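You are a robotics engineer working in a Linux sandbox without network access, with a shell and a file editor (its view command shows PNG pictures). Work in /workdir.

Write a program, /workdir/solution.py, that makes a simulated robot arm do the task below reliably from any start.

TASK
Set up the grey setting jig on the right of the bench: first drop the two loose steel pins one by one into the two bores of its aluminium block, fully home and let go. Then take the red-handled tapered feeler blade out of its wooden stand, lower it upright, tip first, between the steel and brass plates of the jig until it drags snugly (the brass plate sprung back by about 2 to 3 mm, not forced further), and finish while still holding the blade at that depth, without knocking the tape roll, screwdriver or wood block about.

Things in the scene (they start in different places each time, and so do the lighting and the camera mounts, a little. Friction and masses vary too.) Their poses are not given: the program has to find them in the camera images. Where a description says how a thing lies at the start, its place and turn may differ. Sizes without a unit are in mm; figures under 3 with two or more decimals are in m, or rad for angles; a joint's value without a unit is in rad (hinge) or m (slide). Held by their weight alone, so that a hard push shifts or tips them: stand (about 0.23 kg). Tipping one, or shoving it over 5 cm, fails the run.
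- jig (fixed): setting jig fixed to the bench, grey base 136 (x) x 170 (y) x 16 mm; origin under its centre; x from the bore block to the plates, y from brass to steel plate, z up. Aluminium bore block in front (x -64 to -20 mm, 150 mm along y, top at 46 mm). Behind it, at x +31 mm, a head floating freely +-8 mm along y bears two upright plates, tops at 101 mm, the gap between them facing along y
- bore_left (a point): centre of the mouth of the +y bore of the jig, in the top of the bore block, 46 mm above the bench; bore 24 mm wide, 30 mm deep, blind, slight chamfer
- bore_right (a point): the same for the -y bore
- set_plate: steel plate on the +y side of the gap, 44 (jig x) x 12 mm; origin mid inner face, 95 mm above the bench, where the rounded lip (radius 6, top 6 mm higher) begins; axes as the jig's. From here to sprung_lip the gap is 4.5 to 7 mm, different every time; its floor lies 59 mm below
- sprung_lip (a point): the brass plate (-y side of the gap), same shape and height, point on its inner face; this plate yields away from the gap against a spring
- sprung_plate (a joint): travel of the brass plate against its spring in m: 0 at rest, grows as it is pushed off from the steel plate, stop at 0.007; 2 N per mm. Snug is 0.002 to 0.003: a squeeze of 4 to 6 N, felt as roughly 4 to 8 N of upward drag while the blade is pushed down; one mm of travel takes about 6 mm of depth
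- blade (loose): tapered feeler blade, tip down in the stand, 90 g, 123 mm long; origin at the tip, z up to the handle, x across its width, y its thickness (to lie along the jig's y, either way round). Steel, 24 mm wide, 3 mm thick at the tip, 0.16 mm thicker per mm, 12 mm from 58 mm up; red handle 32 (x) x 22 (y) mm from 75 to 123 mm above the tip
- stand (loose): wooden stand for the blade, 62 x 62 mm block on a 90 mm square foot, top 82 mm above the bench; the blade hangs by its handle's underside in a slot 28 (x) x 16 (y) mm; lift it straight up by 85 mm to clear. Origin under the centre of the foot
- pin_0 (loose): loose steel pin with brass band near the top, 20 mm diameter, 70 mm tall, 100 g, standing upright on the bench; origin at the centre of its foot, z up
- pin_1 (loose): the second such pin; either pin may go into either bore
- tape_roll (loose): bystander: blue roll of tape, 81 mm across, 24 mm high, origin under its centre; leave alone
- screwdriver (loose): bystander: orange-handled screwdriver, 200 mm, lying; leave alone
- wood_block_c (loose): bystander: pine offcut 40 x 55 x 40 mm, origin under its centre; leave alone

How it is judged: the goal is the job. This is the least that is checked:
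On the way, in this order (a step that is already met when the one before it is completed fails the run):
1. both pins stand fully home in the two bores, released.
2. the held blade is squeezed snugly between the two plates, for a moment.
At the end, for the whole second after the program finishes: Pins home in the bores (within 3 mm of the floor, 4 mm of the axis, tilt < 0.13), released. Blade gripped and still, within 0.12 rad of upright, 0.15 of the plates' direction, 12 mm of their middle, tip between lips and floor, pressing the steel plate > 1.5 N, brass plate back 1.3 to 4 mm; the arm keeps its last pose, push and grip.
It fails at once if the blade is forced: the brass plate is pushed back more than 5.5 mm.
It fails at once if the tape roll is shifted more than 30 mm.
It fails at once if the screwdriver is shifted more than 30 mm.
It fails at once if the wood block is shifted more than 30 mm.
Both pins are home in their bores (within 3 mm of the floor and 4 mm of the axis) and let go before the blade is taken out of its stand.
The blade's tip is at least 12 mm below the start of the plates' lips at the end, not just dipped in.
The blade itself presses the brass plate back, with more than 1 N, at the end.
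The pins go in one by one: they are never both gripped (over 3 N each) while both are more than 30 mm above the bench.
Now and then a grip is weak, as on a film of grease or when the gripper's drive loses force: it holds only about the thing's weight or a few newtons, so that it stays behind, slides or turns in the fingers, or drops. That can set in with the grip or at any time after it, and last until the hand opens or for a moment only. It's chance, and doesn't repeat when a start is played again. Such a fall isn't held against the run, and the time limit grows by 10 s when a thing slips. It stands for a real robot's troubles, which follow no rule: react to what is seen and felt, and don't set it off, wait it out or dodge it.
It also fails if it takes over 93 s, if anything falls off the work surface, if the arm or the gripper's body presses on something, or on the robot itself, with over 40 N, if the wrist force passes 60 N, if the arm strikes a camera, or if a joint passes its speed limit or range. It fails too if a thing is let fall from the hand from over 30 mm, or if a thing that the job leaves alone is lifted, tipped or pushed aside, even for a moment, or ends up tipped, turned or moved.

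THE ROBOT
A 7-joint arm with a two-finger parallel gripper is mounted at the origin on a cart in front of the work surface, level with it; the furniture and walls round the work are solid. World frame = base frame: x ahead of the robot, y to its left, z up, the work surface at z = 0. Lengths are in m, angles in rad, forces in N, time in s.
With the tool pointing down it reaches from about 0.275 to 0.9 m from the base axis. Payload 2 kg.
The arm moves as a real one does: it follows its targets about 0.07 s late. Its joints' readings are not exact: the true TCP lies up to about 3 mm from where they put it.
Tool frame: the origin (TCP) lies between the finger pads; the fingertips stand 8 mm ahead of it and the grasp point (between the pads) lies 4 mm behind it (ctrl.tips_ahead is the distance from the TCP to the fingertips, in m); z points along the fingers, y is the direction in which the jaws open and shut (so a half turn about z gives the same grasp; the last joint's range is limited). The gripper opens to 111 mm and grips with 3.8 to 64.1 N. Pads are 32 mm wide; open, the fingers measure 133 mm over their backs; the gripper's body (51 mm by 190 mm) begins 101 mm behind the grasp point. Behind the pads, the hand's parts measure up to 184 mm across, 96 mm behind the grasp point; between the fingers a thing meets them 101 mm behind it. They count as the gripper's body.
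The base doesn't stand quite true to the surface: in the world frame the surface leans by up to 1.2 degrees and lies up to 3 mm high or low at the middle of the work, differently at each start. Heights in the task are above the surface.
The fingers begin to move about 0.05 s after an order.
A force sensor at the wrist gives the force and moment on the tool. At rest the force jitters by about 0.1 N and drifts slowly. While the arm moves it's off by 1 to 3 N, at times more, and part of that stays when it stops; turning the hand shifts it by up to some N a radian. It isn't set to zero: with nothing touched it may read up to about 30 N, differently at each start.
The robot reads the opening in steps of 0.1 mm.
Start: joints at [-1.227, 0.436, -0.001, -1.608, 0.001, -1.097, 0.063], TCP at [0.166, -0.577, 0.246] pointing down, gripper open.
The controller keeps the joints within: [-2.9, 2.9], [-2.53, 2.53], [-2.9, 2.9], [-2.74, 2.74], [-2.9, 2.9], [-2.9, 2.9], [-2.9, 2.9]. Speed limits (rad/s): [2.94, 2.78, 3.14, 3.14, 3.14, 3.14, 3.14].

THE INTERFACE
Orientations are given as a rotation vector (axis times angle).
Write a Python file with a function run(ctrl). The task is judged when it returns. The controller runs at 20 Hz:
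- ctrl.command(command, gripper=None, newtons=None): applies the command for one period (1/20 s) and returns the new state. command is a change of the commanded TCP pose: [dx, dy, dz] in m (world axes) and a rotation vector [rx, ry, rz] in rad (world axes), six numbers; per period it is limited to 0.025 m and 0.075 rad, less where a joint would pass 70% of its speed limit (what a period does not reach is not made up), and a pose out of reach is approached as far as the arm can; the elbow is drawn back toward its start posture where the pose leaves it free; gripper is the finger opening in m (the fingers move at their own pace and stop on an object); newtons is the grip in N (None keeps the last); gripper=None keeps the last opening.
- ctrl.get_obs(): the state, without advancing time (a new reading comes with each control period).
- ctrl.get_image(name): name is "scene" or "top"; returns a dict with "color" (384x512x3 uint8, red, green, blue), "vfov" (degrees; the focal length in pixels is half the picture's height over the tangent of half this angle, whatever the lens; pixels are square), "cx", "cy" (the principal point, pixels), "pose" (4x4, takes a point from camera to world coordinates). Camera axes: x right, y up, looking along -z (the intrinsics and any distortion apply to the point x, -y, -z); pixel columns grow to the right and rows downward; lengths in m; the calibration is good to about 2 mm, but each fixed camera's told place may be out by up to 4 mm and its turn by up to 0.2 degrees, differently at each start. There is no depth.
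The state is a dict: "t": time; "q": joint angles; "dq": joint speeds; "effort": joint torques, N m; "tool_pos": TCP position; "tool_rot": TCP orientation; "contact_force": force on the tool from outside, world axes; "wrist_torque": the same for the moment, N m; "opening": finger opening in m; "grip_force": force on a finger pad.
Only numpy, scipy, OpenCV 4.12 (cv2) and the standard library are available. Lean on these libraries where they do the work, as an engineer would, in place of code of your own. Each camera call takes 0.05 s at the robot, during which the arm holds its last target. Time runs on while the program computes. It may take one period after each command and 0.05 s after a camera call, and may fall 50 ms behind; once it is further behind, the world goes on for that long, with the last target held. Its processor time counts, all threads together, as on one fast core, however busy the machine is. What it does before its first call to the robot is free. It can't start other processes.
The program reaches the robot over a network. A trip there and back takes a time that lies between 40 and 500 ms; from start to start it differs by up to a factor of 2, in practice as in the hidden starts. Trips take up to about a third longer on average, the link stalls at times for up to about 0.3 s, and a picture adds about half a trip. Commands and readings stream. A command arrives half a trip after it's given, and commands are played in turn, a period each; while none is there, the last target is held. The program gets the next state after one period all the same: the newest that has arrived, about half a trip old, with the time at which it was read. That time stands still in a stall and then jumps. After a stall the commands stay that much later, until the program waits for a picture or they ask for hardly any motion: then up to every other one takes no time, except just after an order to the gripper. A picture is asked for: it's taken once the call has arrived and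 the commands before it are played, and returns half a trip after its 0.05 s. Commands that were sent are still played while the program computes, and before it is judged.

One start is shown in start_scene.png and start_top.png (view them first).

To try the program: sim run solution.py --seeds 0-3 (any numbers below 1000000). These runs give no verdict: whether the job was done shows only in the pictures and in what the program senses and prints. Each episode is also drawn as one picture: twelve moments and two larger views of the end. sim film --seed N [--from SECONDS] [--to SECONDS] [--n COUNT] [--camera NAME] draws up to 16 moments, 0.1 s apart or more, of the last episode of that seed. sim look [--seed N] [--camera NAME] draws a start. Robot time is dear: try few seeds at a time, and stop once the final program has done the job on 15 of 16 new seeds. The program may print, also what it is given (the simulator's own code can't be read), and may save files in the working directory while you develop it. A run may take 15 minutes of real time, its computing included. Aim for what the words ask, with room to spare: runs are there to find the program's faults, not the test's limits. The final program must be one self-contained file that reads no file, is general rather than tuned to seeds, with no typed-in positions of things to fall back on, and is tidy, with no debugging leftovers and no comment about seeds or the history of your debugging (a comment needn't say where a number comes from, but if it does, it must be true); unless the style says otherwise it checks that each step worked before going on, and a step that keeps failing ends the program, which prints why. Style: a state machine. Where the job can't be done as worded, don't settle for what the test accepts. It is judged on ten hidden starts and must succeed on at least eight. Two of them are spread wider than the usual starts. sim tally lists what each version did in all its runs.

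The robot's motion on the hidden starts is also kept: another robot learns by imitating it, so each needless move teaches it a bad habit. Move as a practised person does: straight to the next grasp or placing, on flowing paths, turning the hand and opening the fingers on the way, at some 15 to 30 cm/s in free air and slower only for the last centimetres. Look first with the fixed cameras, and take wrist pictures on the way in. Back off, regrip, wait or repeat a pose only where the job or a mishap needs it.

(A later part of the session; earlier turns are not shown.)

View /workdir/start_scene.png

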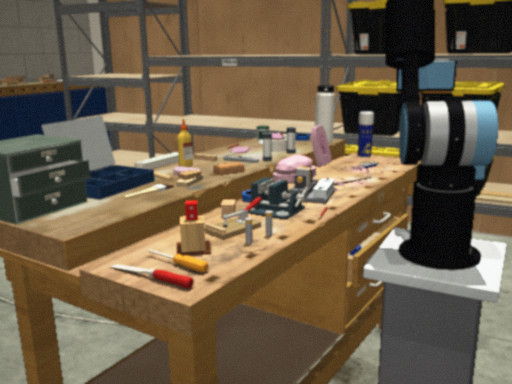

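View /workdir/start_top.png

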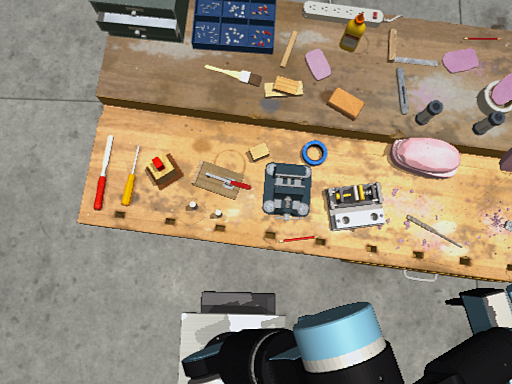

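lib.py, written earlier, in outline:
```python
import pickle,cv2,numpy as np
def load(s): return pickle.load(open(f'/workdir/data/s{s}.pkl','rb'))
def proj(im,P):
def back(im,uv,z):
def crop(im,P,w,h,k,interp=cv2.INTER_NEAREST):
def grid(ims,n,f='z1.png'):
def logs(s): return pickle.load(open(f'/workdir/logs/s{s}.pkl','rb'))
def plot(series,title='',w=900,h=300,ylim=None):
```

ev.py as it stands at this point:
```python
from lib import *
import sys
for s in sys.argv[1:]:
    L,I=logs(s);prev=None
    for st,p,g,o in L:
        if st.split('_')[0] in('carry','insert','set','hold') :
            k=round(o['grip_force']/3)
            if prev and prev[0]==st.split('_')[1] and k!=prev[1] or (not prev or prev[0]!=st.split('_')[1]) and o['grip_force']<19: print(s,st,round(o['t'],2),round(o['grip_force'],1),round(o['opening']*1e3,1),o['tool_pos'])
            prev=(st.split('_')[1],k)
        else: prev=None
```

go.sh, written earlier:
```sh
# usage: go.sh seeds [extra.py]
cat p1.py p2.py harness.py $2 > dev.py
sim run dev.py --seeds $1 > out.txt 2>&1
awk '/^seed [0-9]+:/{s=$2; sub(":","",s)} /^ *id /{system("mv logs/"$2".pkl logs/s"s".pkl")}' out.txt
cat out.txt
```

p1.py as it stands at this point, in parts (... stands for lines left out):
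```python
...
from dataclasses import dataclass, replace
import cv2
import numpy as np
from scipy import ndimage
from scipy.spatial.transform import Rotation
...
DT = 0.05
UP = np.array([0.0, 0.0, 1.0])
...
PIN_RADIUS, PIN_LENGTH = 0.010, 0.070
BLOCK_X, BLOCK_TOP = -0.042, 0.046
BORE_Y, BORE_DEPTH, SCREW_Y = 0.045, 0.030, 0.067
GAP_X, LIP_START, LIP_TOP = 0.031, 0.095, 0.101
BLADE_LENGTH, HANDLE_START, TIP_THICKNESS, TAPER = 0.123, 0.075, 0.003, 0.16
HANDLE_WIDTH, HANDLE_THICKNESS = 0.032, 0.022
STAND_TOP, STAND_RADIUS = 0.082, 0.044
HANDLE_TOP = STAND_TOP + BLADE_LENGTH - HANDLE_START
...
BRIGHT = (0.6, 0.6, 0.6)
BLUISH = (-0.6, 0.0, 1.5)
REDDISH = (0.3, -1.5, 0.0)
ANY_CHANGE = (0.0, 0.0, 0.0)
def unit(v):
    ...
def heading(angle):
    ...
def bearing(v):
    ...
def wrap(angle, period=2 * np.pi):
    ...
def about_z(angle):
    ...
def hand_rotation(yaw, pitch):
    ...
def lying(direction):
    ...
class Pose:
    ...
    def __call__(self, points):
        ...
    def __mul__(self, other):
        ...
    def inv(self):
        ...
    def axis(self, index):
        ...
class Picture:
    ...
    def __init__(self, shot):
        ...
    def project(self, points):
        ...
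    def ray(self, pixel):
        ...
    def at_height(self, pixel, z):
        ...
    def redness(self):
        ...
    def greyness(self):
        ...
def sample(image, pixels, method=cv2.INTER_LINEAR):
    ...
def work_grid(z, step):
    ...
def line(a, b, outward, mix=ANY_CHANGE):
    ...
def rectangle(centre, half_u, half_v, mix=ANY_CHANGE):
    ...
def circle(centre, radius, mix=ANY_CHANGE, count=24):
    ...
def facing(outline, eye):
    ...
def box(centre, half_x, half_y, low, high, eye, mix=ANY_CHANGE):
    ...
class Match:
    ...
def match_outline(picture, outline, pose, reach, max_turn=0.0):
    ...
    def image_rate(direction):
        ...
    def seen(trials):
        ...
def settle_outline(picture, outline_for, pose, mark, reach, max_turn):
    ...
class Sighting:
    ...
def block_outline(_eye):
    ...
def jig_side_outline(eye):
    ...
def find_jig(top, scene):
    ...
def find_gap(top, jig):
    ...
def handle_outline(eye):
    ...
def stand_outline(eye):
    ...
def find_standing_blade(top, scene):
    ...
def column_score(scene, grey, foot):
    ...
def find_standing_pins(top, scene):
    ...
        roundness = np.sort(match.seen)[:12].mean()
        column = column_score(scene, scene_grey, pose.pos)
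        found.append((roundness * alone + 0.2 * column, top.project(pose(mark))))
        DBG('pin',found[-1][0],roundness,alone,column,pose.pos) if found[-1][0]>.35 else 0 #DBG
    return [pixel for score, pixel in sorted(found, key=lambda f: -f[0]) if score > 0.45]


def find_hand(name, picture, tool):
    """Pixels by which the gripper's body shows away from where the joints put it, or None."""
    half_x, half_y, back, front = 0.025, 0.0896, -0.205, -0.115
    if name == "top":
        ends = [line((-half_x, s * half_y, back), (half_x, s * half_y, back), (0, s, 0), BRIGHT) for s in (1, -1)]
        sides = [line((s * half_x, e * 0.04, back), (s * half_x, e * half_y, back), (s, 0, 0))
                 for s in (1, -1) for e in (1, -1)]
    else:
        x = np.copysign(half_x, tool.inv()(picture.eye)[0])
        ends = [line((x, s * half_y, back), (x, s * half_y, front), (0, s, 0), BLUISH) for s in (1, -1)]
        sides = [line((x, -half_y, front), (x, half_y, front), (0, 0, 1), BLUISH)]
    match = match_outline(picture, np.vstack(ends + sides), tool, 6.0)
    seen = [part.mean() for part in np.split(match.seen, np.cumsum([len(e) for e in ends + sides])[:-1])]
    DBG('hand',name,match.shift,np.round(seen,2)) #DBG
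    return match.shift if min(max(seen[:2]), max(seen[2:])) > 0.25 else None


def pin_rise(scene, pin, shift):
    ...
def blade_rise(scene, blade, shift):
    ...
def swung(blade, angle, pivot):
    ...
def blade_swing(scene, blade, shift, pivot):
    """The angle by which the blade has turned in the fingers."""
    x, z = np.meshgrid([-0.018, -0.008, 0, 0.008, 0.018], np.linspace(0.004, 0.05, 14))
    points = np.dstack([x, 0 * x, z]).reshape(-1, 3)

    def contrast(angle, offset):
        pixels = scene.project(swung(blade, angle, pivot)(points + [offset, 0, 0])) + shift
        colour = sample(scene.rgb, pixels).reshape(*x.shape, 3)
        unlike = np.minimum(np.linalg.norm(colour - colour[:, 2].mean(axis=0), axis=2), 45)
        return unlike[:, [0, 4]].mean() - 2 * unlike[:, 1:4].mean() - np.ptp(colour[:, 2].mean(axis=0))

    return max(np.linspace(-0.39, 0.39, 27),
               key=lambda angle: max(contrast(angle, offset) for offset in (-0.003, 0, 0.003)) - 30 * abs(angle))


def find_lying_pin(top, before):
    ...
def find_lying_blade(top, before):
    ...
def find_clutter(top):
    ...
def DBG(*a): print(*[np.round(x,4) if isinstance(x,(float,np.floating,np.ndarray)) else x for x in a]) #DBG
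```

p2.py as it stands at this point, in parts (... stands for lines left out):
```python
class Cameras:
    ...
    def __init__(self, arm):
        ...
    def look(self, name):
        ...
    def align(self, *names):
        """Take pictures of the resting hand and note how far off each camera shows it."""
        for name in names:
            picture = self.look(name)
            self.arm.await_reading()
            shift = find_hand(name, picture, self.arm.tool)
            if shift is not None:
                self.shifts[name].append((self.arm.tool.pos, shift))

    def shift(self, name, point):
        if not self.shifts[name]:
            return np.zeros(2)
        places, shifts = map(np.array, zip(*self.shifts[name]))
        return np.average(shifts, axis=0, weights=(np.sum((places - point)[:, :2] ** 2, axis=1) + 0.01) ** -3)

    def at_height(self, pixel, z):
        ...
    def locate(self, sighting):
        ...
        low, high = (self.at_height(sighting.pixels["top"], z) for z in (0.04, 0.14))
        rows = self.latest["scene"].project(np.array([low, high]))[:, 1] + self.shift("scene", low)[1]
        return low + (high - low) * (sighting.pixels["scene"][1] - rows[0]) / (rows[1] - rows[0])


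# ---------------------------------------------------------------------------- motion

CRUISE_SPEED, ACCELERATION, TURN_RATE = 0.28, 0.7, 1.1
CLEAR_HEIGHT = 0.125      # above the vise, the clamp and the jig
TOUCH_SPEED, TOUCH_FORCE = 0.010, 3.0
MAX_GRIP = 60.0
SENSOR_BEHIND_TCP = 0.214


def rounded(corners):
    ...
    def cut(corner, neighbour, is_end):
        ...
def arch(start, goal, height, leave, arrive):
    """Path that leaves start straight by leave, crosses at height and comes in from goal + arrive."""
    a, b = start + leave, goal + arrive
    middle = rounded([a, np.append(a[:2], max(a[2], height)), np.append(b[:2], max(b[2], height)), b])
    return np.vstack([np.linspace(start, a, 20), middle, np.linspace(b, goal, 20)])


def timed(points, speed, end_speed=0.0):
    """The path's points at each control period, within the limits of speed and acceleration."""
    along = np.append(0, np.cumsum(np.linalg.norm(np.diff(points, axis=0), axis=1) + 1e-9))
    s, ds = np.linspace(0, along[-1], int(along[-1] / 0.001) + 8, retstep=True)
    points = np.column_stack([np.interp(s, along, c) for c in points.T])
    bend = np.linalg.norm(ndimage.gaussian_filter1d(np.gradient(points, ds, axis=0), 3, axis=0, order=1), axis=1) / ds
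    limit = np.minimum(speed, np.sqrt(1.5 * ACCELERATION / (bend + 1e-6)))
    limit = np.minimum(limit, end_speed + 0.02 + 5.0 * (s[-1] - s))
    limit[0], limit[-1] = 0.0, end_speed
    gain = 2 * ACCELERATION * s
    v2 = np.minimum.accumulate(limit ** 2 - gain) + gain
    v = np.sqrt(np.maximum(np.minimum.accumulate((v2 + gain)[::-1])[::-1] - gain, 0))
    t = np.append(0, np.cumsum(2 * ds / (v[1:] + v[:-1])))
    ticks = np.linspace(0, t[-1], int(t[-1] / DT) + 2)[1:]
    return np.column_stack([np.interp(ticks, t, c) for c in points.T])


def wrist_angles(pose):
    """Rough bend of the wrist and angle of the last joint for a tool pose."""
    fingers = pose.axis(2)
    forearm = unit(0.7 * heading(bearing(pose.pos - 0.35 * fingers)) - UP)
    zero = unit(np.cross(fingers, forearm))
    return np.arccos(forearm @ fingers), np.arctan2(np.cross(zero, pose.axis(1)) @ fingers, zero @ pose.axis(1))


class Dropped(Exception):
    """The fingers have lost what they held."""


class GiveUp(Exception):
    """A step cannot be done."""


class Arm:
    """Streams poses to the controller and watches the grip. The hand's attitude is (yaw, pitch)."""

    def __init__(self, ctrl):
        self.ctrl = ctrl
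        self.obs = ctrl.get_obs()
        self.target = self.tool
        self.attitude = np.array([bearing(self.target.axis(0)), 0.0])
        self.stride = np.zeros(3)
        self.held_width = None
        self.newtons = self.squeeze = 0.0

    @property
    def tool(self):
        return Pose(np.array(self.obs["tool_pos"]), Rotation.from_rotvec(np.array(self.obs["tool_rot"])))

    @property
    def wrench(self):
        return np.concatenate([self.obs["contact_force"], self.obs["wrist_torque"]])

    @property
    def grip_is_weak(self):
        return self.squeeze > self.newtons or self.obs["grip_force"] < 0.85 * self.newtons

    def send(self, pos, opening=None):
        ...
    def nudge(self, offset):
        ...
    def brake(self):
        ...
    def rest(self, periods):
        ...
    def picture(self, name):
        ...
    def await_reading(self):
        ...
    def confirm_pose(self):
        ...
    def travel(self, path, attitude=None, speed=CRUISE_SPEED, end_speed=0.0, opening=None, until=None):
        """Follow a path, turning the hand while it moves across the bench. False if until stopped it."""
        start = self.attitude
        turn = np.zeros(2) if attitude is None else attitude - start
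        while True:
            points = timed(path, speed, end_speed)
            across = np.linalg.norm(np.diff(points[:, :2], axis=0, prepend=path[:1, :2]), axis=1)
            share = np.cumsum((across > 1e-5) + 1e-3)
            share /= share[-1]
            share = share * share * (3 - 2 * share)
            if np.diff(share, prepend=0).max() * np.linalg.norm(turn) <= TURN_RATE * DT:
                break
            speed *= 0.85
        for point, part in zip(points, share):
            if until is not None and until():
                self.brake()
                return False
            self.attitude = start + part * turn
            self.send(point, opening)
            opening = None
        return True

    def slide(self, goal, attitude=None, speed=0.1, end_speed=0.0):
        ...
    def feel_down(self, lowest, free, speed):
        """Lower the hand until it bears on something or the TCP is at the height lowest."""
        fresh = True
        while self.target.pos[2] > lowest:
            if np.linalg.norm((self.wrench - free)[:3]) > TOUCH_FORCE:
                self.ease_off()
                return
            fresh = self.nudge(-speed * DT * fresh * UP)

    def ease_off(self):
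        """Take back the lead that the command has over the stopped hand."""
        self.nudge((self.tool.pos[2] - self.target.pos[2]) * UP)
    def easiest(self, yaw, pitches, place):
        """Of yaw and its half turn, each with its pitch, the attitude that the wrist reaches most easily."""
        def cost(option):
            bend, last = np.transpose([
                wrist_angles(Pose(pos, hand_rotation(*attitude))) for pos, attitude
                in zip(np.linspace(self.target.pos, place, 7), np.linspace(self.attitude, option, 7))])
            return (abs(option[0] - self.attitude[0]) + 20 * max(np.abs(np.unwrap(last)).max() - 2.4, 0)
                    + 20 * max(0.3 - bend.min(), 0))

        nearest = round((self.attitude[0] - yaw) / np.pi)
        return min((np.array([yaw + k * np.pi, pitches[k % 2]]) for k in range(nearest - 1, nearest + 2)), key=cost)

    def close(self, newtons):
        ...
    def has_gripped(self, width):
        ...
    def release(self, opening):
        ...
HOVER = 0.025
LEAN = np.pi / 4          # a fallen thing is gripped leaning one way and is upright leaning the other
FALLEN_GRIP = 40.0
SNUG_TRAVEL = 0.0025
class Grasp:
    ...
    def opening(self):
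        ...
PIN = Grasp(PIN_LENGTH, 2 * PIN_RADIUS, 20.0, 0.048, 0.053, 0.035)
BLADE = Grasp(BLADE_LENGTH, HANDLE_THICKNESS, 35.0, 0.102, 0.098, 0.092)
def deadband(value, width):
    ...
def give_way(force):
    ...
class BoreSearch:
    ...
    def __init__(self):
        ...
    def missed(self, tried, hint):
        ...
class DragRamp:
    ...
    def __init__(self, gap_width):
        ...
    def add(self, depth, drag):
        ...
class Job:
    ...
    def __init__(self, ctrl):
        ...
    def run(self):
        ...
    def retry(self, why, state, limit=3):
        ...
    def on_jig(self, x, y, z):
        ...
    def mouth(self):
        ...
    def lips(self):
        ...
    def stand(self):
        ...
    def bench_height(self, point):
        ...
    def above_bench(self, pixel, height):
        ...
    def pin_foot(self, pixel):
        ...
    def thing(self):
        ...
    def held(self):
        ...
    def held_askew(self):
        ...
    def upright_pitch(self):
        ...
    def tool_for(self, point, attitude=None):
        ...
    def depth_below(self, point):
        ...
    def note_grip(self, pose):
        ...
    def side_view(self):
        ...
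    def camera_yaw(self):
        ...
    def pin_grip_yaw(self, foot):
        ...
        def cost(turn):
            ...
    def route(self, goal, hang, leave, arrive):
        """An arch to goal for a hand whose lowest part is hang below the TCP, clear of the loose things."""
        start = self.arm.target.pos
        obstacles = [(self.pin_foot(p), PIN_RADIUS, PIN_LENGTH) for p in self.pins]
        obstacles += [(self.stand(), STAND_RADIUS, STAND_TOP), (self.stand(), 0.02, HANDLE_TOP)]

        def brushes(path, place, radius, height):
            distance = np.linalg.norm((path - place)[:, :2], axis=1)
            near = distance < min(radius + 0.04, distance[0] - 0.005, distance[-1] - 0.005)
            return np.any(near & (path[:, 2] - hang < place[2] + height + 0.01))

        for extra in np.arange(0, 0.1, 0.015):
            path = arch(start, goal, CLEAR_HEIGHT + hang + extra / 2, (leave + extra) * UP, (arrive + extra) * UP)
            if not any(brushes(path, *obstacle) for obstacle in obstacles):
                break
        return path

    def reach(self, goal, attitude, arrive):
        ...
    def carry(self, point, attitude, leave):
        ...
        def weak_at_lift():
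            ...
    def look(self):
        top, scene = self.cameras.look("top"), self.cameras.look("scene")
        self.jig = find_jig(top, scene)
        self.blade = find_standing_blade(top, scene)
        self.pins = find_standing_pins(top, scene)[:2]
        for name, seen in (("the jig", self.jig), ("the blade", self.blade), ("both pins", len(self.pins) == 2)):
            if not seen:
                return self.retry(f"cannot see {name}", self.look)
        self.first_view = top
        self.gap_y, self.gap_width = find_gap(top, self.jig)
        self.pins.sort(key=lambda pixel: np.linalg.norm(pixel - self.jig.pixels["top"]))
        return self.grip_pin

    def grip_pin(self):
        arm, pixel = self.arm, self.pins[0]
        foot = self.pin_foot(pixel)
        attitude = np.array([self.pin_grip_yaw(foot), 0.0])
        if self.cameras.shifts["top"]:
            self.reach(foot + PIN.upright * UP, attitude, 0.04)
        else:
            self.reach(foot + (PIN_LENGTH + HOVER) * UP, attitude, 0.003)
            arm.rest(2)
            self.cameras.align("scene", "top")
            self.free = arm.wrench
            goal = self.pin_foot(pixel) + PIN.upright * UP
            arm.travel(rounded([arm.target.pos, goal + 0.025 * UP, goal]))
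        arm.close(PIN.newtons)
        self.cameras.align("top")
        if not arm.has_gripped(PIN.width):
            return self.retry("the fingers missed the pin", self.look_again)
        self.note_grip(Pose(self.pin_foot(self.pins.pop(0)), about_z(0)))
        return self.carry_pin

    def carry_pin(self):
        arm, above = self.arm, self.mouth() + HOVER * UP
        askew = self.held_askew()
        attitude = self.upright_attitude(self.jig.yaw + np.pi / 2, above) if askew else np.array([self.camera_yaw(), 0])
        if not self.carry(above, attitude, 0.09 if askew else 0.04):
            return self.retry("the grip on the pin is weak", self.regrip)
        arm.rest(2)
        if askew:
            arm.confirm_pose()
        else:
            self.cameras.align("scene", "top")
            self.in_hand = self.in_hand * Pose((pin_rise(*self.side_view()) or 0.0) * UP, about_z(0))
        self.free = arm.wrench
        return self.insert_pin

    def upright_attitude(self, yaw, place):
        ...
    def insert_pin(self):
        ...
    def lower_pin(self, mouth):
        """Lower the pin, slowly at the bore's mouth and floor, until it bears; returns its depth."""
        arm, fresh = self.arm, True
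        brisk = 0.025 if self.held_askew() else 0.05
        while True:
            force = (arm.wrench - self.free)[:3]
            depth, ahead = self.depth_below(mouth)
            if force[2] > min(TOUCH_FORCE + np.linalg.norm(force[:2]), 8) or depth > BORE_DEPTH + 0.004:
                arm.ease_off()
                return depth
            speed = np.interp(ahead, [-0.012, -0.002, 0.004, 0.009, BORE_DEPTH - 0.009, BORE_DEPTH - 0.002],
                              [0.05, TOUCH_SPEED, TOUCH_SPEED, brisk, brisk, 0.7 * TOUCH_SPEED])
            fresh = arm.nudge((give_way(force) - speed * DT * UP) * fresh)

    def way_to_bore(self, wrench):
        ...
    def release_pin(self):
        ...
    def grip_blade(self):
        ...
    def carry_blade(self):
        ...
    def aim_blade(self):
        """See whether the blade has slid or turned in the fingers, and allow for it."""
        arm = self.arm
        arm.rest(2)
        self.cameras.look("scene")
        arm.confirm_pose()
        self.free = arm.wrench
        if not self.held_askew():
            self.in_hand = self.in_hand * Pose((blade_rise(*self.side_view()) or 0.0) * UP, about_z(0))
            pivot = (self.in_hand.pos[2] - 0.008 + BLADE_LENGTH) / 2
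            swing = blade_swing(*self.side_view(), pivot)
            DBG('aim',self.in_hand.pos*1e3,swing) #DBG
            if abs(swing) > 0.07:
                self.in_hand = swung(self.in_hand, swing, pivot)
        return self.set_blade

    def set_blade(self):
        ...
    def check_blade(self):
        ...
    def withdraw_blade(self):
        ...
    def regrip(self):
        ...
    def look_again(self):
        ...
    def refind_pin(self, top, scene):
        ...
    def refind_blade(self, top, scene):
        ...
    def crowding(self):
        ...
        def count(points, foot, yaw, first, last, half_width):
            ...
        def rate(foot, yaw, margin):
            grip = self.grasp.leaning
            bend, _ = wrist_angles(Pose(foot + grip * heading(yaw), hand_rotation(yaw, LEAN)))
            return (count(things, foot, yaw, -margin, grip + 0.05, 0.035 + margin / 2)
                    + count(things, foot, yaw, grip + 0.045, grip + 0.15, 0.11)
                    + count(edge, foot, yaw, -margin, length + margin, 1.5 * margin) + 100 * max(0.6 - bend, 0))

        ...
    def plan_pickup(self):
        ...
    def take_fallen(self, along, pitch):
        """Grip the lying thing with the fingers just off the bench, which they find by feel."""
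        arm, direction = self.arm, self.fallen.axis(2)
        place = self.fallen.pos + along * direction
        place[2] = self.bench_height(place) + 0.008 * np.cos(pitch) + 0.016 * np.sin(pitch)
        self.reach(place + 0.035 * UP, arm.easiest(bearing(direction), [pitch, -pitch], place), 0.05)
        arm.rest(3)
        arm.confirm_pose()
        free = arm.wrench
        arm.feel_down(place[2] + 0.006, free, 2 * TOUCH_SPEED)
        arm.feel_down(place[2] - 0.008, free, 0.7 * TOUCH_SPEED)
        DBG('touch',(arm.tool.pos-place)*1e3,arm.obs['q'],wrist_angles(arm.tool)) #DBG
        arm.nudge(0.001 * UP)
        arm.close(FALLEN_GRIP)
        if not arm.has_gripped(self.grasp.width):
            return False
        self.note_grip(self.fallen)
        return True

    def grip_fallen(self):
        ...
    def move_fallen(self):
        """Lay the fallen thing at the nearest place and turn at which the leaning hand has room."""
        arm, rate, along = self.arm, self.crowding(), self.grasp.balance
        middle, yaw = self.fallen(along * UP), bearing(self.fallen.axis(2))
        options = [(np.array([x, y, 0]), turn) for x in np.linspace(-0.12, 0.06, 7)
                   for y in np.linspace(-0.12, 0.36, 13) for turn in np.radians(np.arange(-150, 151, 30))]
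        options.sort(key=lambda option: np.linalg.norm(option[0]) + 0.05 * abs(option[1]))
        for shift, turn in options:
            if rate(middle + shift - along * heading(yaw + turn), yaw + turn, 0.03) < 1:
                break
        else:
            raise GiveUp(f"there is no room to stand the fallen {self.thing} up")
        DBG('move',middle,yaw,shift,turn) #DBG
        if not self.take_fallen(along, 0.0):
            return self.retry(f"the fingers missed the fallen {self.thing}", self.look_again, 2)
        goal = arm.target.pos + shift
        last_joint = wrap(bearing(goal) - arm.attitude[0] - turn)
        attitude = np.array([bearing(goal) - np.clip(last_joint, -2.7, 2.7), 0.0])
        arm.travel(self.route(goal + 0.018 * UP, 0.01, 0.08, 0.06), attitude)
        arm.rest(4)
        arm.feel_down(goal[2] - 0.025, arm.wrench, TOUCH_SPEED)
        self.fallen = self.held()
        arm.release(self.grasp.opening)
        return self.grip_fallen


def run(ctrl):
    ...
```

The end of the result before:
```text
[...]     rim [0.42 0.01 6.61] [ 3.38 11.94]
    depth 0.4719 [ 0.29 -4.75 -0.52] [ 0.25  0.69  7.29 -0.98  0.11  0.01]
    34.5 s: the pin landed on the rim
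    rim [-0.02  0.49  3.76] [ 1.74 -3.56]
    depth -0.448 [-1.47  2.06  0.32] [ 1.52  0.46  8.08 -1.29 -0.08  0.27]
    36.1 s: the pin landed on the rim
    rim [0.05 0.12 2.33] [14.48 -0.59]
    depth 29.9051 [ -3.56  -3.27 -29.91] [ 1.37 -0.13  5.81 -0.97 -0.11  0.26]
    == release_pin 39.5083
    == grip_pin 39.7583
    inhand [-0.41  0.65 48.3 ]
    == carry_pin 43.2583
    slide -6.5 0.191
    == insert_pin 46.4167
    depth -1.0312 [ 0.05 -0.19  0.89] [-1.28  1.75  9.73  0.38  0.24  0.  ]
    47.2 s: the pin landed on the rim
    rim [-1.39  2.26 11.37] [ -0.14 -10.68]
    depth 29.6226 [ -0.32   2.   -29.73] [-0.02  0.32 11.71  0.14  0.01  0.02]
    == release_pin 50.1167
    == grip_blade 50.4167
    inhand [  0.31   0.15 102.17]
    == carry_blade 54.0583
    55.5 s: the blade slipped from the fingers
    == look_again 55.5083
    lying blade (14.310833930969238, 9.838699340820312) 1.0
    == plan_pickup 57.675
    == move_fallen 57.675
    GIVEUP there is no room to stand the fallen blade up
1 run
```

```bash
cd /workdir; cat > pl.py <<'E'
from lib import *
import sys
o=[]
for s in sys.argv[1:]:
    L,I=logs(s);t=np.array([x[3]['t'] for x in L]);F=np.array([x[3]['contact_force'] for x in L]);F-=F[0];q=np.array([x[3]['q'] for x in L])
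    o.append(plot([(t,np.array([x[3]['grip_force'] for x in L])),(t,np.array([x[3]['tool_pos'][2]*100 for x in L])),(t,F[:,2]),(t[1:],np.linalg.norm(np.diff([x[1] for x in L],axis=0),axis=1)*2000),(t,np.linalg.norm(F[:,:2],axis=1))],str(s),w=1800,h=300))
    o.append(plot([(t,q[:,i]) for i in (0,2,4,5,6)],'q1 q3 q5 q6 q7',w=1800,h=220))
grid(o,1)
E
python3 pl.py 12; python3 ev.py 12; sim film --seed 12 --from 9 --to 29 --n 16
```

View /workdir/z1.png

```text
12 carry_pin 5.9 0.0 22.8 [0.476  0.0327 0.1532]
12 carry_pin 45.56 7.3 19.8 [ 0.4875 -0.3177  0.1651]
12 carry_pin 45.61 20.1 19.5 [ 0.4889 -0.33    0.1604]
12 carry_pin 45.66 60.0 19.0 [ 0.4896 -0.3403  0.1545]
12 carry_pin 45.76 20.0 19.5 [ 0.4904 -0.353   0.1408]
12 carry_blade 55.11 0.0 24.2 [0.5159 0.1687 0.2415]
picture: /workdir/pics/part_0_12.png
```

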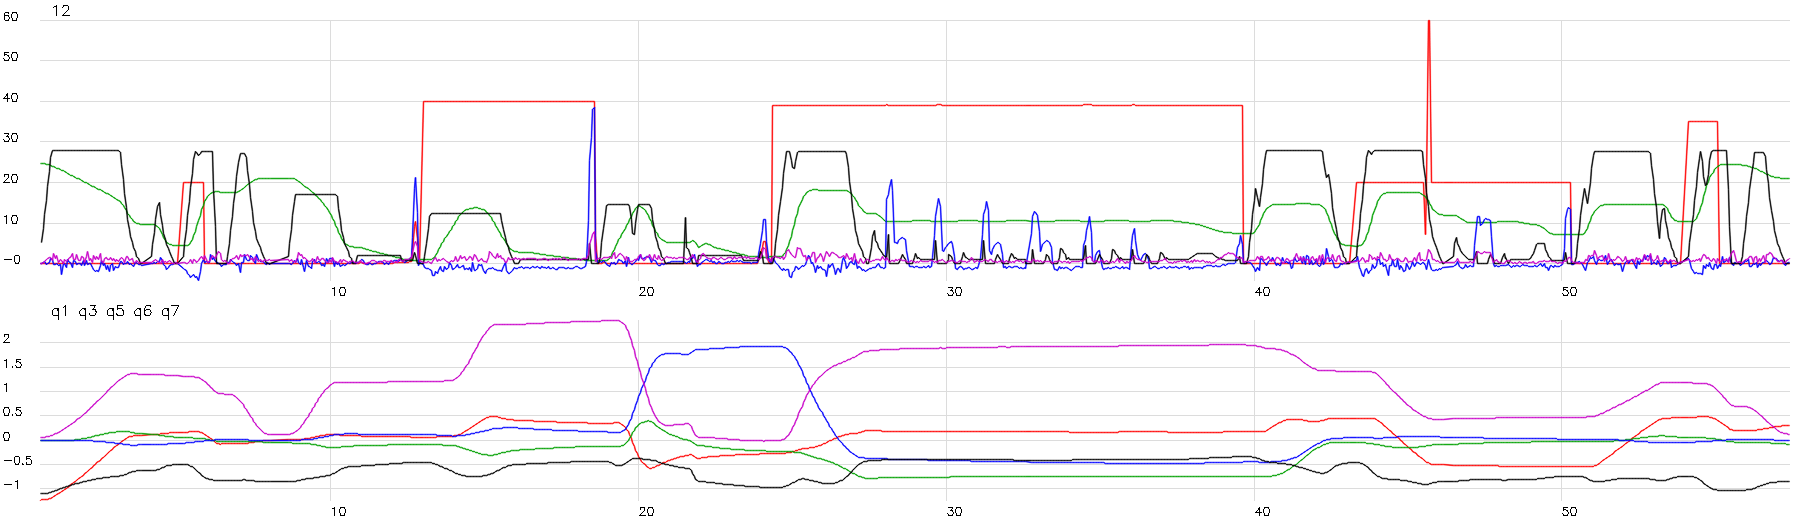

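```bash
cd /workdir; python3 - <<'E'
def rep(s,a,b):
    assert s.count(a)==1,(s.count(a),a); return s.replace(a,b)
s=open('p1.py').read()
s=rep(s,'''    if name == "top":
        ends''','''    eye = tool.inv()(picture.eye)
    if abs(eye[0]) < 0.7 * abs(eye[2]):
        ends''')
s=rep(s,"np.copysign(half_x, tool.inv()(picture.eye)[0])","np.copysign(half_x, eye[0])")
s=rep(s,"def find_hand(name, picture, tool):","def find_hand(picture, tool):")
s=rep(s,"DBG('hand',name,","DBG('hand',")
s=rep(s,'''    """Pixels by which the gripper's body shows away from where the joints put it, or None."""''','''    """Pixels by which the gripper's body shows away from where the joints put it, or None.

    The landmark is its white back or its blue side, whichever is turned to the camera.
    """''')
s=rep(s," - 30 * abs(angle))"," - 15 * abs(angle))")
open('p1.py','w').write(s)
s=open('p2.py').read()
s=rep(s,"find_hand(name, picture,","find_hand(picture,")
s=rep(s,"append((self.arm.tool.pos, shift))","append((self.arm.tool.pos, shift, self.arm.leaning))")
s=rep(s,'''        if not self.shifts[name]:
            return np.zeros(2)
        places, shifts = map(np.array, zip(*self.shifts[name]))
        return np.average(shifts, axis=0, weights=(np.sum((places - point)[:, :2] ** 2, axis=1) + 0.01) ** -3)
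''','''        """The error near point, going mostly by looks at the hand there and in its present posture."""
        if not self.shifts[name]:
            return np.zeros(2)
        places, shifts, leaning = map(np.array, zip(*self.shifts[name]))
        weights = (np.sum((places - point)[:, :2] ** 2, axis=1) + 0.01) ** -3
        return np.average(shifts, axis=0, weights=weights * np.where(leaning == self.arm.leaning, 1, 0.03))
''')
s=rep(s,"def timed(points, speed, end_speed=0.0):","def timed(points, speed, speed_across, end_speed):")
s=rep(s,'''    bend = np.linalg.norm(ndimage.gaussian_filter1d(np.gradient(points, ds, axis=0), 3, axis=0, order=1), axis=1) / ds
    limit = np.minimum(speed, np.sqrt(1.5 * ACCELERATION / (bend + 1e-6)))
''','''    tangent = np.gradient(points, ds, axis=0)
    bend = np.linalg.norm(ndimage.gaussian_filter1d(tangent, 3, axis=0, order=1), axis=1) / ds
    limit = np.where(np.linalg.norm(tangent[:, :2], axis=1) > 0.01, speed_across, speed)
    limit = np.minimum(limit, np.sqrt(1.5 * ACCELERATION / (bend + 1e-6)))
''')
s=rep(s,'''        while True:
            points = timed(path, speed, end_speed)''','''        speed_across = speed
        while True:
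            points = timed(path, speed, speed_across, end_speed)''')
s=rep(s,'''np.linalg.norm(turn) <= TURN_RATE * DT:
                break
            speed *= 0.85''','''np.linalg.norm(turn / TURN_RATES) <= DT:
                break
            speed, speed_across = 0.97 * speed, 0.85 * speed_across''')
s=rep(s,"CRUISE_SPEED, ACCELERATION, TURN_RATE = 0.28, 0.7, 1.1","CRUISE_SPEED, ACCELERATION = 0.28, 0.7\nTURN_RATES = (1.2, 0.65)  # yaw, pitch")
s=rep(s,"unit(0.7 * heading(","unit(0.6 * heading(")
s=rep(s,"+ 20 * max(0.3 - bend.min(), 0))","+ 20 * max(0.3 - bend.min(), 0) + 20 * abs(option[1]) * max(0.9 - bend[-1], 0))")
s=rep(s,'''        """Lower the hand until it bears on something or the TCP is at the height lowest."""
        fresh = True
        while self.target.pos[2] > lowest:
            if np.linalg.norm((self.wrench - free)[:3]) > TOUCH_FORCE:
                self.ease_off()
                return
            fresh = self.nudge(-speed * DT * fresh * UP)

    def ease_off(self):
        """Take back the lead that the command has over the stopped hand."""
        self.nudge((self.tool.pos[2] - self.target.pos[2]) * UP)''','''        """Lower the TCP to the height lowest. True if the hand met something and stopped just off it."""
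        fresh = True
        while self.target.pos[2] > lowest:
            if np.linalg.norm((self.wrench - free)[:3]) > TOUCH_FORCE:
                self.ease_off(0.001)
                return True
            fresh = self.nudge(-speed * DT * fresh * UP)
        return False

    def ease_off(self, extra=0.0):
        """Take back the lead that the command has over the stopped hand."""
        self.nudge((self.tool.pos[2] + extra - self.target.pos[2]) * UP)''')
s=rep(s,'''        for extra in np.arange(0, 0.1, 0.015):
            path = arch(start, goal, CLEAR_HEIGHT + hang + extra / 2,''','''        height = CLEAR_HEIGHT + hang if np.linalg.norm((goal - start)[:2]) > 0.03 else 0.0
        for extra in np.arange(0, 0.1, 0.015):
            path = arch(start, goal, height + extra / 2,''')
s=rep(s,'''        if askew:
            arm.confirm_pose()
        else:
            self.cameras.align("scene", "top")
''','''        self.cameras.align("scene", "top")
        arm.confirm_pose()
        if not askew:
''')
s=rep(s,'''        self.cameras.look("scene")
        arm.confirm_pose()
        self.free = arm.wrench
        if not self.held_askew():
''','''        if self.held_askew():
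            self.cameras.align("scene", "top")
        else:
            self.cameras.look("scene")
            arm.await_reading()
''')
s=rep(s,'''            if abs(swing) > 0.07:
                self.in_hand = swung(self.in_hand, swing, pivot)
''','''            if abs(swing) > 0.07:
                self.in_hand = swung(self.in_hand, swing, pivot)
        arm.confirm_pose()
        self.free = arm.wrench
''')
s=rep(s,'''        arm.feel_down(place[2] + 0.006, free, 2 * TOUCH_SPEED)
        arm.feel_down(place[2] - 0.008, free, 0.7 * TOUCH_SPEED)
''','''        if not arm.feel_down(place[2] + 0.008, free, 1.8 * TOUCH_SPEED):
            arm.feel_down(place[2] - 0.008, free, 0.5 * TOUCH_SPEED)
        self.fallen.pos[2] += arm.tool.pos[2] - place[2]
''')
s=rep(s,"        arm.nudge(0.001 * UP)\n","")
s=rep(s,'''            return (count(things, foot, yaw, -margin, grip + 0.05, 0.035 + margin / 2)
                    + count(things, foot, yaw, grip + 0.045, grip + 0.15, 0.11)
                    + count(edge, foot, yaw, -margin, length + margin, 1.5 * margin) + 100 * max(0.6 - bend, 0))''','''            return (3 * count(things, foot, yaw, -margin, grip + 0.05, 0.035 + margin / 2)
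                    + count(things, foot, yaw, grip + 0.06, grip + 0.125, 0.105)
                    + 3 * count(edge, foot, yaw, -margin, length + margin, 1.5 * margin) + 100 * max(0.75 - bend, 0))''')
a=s.index("        options.sort(key");b=s.index("        DBG('move'")
s=s[:a]+'''
        def cost(option):
            shift, turn = option
            crowded = rate(middle + shift - along * heading(yaw + turn), yaw + turn, 0.025)
            return crowded + 3 * np.linalg.norm(shift) + 0.2 * abs(turn)

        shift, turn = min(options, key=cost)
        DBG('cost',cost((shift,turn))) #DBG
        if cost((shift, turn)) > 30:
            raise GiveUp(f"there is no room to stand the fallen {self.thing} up")
'''+s[b:]
s=rep(s,'''        arm.travel(self.route(goal + 0.018 * UP, 0.01, 0.08, 0.06), attitude)
        arm.rest(4)
        arm.feel_down(goal[2] - 0.025, arm.wrench, TOUCH_SPEED)
        self.fallen = self.held()
''','''        arm.travel(self.route(goal + 0.018 * UP, 0.01, 0.08, 0.06), attitude)
        arm.rest(4)
        arm.feel_down(goal[2] - 0.025, arm.wrench, 0.6 * TOUCH_SPEED)
        self.fallen = self.held()
        self.fallen.pos[2] = self.bench_height(goal) + axis_height
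''')
s=rep(s,'''        options = [(np.array([x, y, 0])''','''        axis_height = middle[2] - self.bench_height(middle)
        options = [(np.array([x, y, 0])''')
open('p2.py','w').write(s)
E
sh go.sh 12-13 drop1.py | grep -v -E '^ *(pin|jig|blade 0|gap|id|printed)'; python3 pl.py 12 13
```

View /workdir/z1.png

```text
seed 12: ran (5.3 s, 0.26 s of it while the program computed)
  peaks (forces smoothed over 0.04 s; joint_speed as a share of its limit): {'wrist_N': 1.34, 'joint_speed': 0.2}
    == look 0.0
    == grip_pin 0.2333
    hand [ 1.33 -2.17] [0.35 0.39 0.4 ]
    Traceback (most recent call last):
      File "/workdir/dev.py", line 1350, in run
        REC.job=Job(REC); REC.job.run(); print('DONE')
                          ~~~~~~~~~~~^^
      File "/workdir/dev.py", line 866, in run
        state = state()
      File "/workdir/dev.py", line 1015, in grip_pin
        self.cameras.align("scene", "top")
        ~~~~~~~~~~~~~~~~~~^^^^^^^^^^^^^^^^
      File "/workdir/dev.py", line 526, in align
        self.shifts[name].append((self.arm.tool.pos, shift, self.arm.leaning))
                                                            ^^^^^^^^^^^^^^^^
    AttributeError: 'Arm' object has no attribute 'leaning'
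    
seed 13: ran (5.43 s, 0.3 s of it while the program computed)
  peaks (forces smoothed over 0.04 s; joint_speed as a share of its limit): {'wrist_N': 1.32, 'joint_speed': 0.29}
    == look 0.0
    == grip_pin 0.2083
    hand [ 2.08 -2.08] [0.4  0.43 0.44]
    Traceback (most recent call last):
      File "/workdir/dev.py", line 1350, in run
        REC.job=Job(REC); REC.job.run(); print('DONE')
                          ~~~~~~~~~~~^^
      File "/workdir/dev.py", line 866, in run
        state = state()
      File "/workdir/dev.py", line 1015, in grip_pin
        self.cameras.align("scene", "top")
        ~~~~~~~~~~~~~~~~~~^^^^^^^^^^^^^^^^
      File "/workdir/dev.py", line 526, in align
        self.shifts[name].append((self.arm.tool.pos, shift, self.arm.leaning))
                                                            ^^^^^^^^^^^^^^^^
    AttributeError: 'Arm' object has no attribute 'leaning'
    
seed 12 drawn, picture: /workdir/pics/film_39_12.png
seed 13 drawn, picture: /workdir/pics/film_39_13.png
2 run
```

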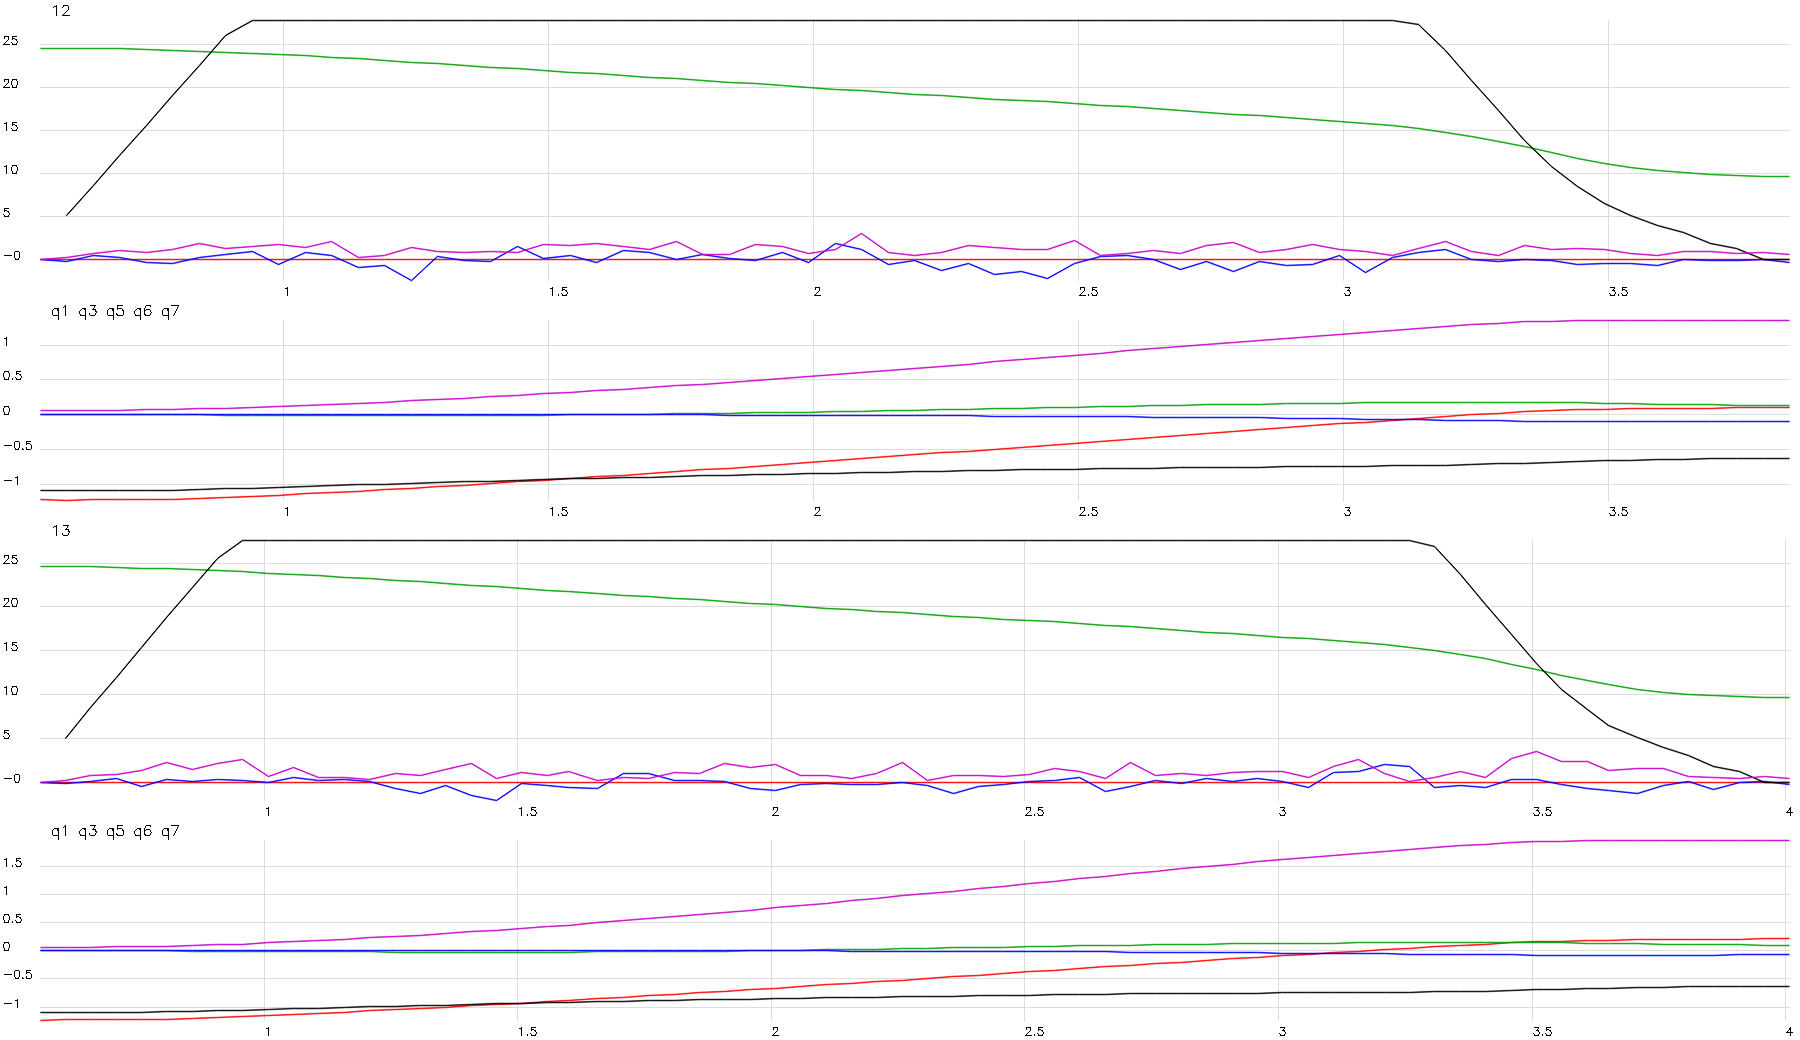

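```bash
cd /workdir; python3 - <<'E'
s=open('p2.py').read()
s=s.replace('''    @property
    def grip_is_weak''','''    @property
    def leaning(self):
        return abs(self.attitude[1]) > 0.5

    @property
    def grip_is_weak''')
open('p2.py','w').write(s)
E
wc -l p1.py p2.py
sh go.sh 12-13 drop1.py | grep -v -E '^ *(pin|jig|blade 0|gap|id|printed)'; python3 pl.py 12 13
```

View /workdir/z1.png

```text
  504 p1.py
  827 p2.py
 1331 total
seed 12: ran (56.51 s, 0.62 s of it while the program computed)
  peaks (forces smoothed over 0.04 s; joint_speed as a share of its limit): {'wrist_N': 26.82, 'joint_speed': 0.72}
    == look 0.0
    == grip_pin 0.2333
    hand [ 1.33 -2.17] [0.35 0.38 0.4 ]
    hand [-0.29  0.54] [0.83 0.83 0.55 0.6  0.65 0.3 ]
    hand [-0.33  0.46] [0.83 0.83 0.54 0.55 0.65 0.29]
    inhand [-0.44 -0.17 48.71]
    == carry_pin 5.0917
    6.2 s: the pin slipped from the fingers
    == look_again 6.2417
    lying pin (0.9328603148460388, np.float64(1.9198621771937625), 80, 216)
    == plan_pickup 8.25
    == move_fallen 8.25
    cost 2.6228
    move [ 0.49 -0.04  0.01] -1.2936 [-0.03  0.12  0.  ] -1.0472
    touch [-0.22 -0.49 14.92] [ 0.07  0.63 -0.09 -2.03  0.12 -0.49  1.18] (np.float64(0.5408042246595958), np.float64(1.2138546605413247))
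    inhand [-35.53   0.28  -0.36]
    == grip_fallen 18.9583
    touch [0.5  0.27 4.29] [-1.24  0.99  1.39 -2.65  0.82  0.44  1.24] (np.float64(0.7125420184997759), np.float64(0.8091922347647662))
    inhand [-32.35   1.92  41.28]
    == carry_pin 24.5583
    hand [ 1.12 -0.88] [0.68 0.46 0.48 0.34 0.62 0.59]
    hand [-1.92  0.71] [0.79 0.79 0.42 0.46 0.54 0.48]
    == insert_pin 29.7
    depth -3.5296 [-0.94 -0.65  3.64] [-0.65 -0.2   2.39 -0.48  0.2  -0.11]
    30.2 s: the pin landed on the rim
    rim [-0.45  0.38  4.85] [ -0.61 -11.36]
    depth 29.8236 [  0.     0.62 -29.85] [ 0.51  0.97  6.38 -0.8   0.17 -0.03]
    == release_pin 33.8
    == grip_pin 34.15
    hand [-0.38  0.38] [0.84 0.84 0.81 0.75 0.68 0.46]
    inhand [-0.9   0.99 47.94]
    == carry_pin 37.7583
    hand [ 1.25 -1.79] [0.38 0.4  0.41]
    hand [-0.71  1.25] [0.84 0.09 0.44 0.11 0.74 0.5 ]
    slide -1.5 0.1907
    == insert_pin 40.9667
    depth -0.1265 [ 0.96 -0.4  -0.02] [-1.17  2.19 14.69  0.48  0.27  0.  ]
    41.9 s: the pin landed on the rim
    rim [-2.25  2.55 16.09] [ 6.32 -8.53]
    depth 29.6181 [ -0.4    0.89 -29.67] [-1.18  1.27 14.3   0.26  0.15  0.01]
    == release_pin 44.6667
    == grip_blade 44.9167
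    hand [-0.21 -0.17] [0.84 0.2  0.75 0.58 0.67 0.52]
    inhand [ -3.22   0.65 101.28]
    == carry_blade 48.55
    48.9 s: the grip on the blade is weak
    == regrip 48.85
    == carry_blade 50.55
    51.8 s: the blade slipped from the fingers
    == look_again 51.75
    54.0 s: the blade is nowhere that it can be picked up
    == look_again 54.0083
    54.6 s: the blade is nowhere that it can be picked up
    == look_again 54.575
    GIVEUP the blade is nowhere that it can be picked up, 3 times
seed 13: ran (50.97 s, 0.76 s of it while the program computed)
  peaks (forces smoothed over 0.04 s; joint_speed as a share of its limit): {'wrist_N': 21.18, 'joint_speed': 0.35}
    == look 0.0
    == grip_pin 0.2083
    hand [ 2.08 -1.96] [0.39 0.43 0.45]
    hand [0.12 0.  ] [0.74 0.79 0.75 0.7  0.39 0.64]
    hand [ 0.12 -0.25] [0.79 0.82 0.75 0.72 0.35 0.65]
    inhand [-0.27  0.   48.65]
    == carry_pin 5.2333
    6.4 s: the pin slipped from the fingers
    == look_again 6.3833
    lying pin (0.9360219836235046, np.float64(1.0471975511965976), 62, 230)
    == plan_pickup 9.1417
    == move_fallen 9.1417
    cost 0.3447
    move [0.43 0.   0.01] -2.1194 [0.   0.08 0.  ] 0.5236
    touch [-0.02 -0.09  5.45] [ 0.12  0.57 -0.03 -2.21  0.05 -0.36 -0.98] (np.float64(0.5402718120611215), np.float64(-1.012997591117335))
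    inhand [35.15  0.05 -1.11]
    == grip_fallen 19.575
    touch [ 0.04 -0.    5.06] [-0.46  0.77  0.13 -2.08  0.93 -0.85  0.42] (np.float64(1.0790768346289117), np.float64(0.5732601424095201))
    inhand [-31.88  -0.49  42.96]
    == carry_pin 28.225
    hand [ 1.71 -1.04] [0.69 0.08 0.67 0.19 0.6  0.18]
    hand [-1.17  0.25] [0.78 0.76 0.4  0.42 0.64 0.53]
    == insert_pin 33.5833
    depth -2.8413 [-1.01 -0.91  2.73] [-1.01  2.19  8.73 -1.09  0.4  -0.2 ]
    34.4 s: the pin landed on the rim
    rim [-0.12 -0.05  0.14] [13.16  9.66]
    depth 0.2738 [-2.74 -1.53 -0.31] [ 0.09  1.37  6.35 -0.82  0.18 -0.05]
    35.8 s: the pin landed on the rim
    rim [-0.15 -0.08  1.86] [-4.27  7.83]
    depth 0.3305 [-0.01 -3.56 -0.53] [-0.56  1.97 14.31 -2.    0.49 -0.12]
    37.4 s: the pin landed on the rim
    rim [-0.05  0.62  5.03] [-11.27 -18.63]
    depth 0.1702 [ 3.02 -2.33 -0.41] [ 0.25  1.75 13.   -1.8   0.32 -0.05]
    38.9 s: the pin landed on the rim
    rim [0.54 0.14 3.27] [-20.43   2.46]
    depth 0.2874 [ 4.6  -0.02 -0.45] [ 0.06  2.34 14.87 -2.02  0.35 -0.08]
    40.6 s: the pin landed on the rim
    rim [0.7 1.1 3.8] [-32.06 -24.21]
    depth 0.363 [ 6.44  2.02 -0.53] [ 0.35  2.08 13.53 -1.92  0.33 -0.07]
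    42.3 s: the pin landed on the rim
    rim [0.27 0.79 3.25] [-10.72 -26.63]
    depth 0.3125 [ 6.1   4.44 -0.47] [-0.13  0.27 12.77 -2.06  0.35 -0.06]
    43.8 s: the pin landed on the rim
    rim [ 0.03 -0.01  0.64] [ 2.99 -9.92]
    depth 0.1004 [ 5.13  6.77 -0.25] [-0.41 -0.26 13.01 -2.19  0.35 -0.02]
    45.4 s: the pin landed on the rim
    rim [-0.03 -0.18  1.07] [14.51 -1.5 ]
    depth 0.6595 [ 1.31  4.18 -0.81] [-1.25 -0.01 15.02 -2.45  0.44 -0.17]
    47.0 s: the pin landed on the rim
    rim [-0.14  0.24  0.79] [ 23.12 -43.33]
    depth -0.3666 [1.12 7.31 0.19] [-0.11 -0.48 10.06 -1.74  0.27 -0.01]
    48.6 s: the pin landed on the rim
    rim [-0.04 -0.13  0.74] [19.97 -2.15]
    GIVEUP the pin does not find the bore
seed 12 drawn, picture: /workdir/pics/film_41_12.png
seed 13 drawn, picture: /workdir/pics/film_41_13.png
2 run
```

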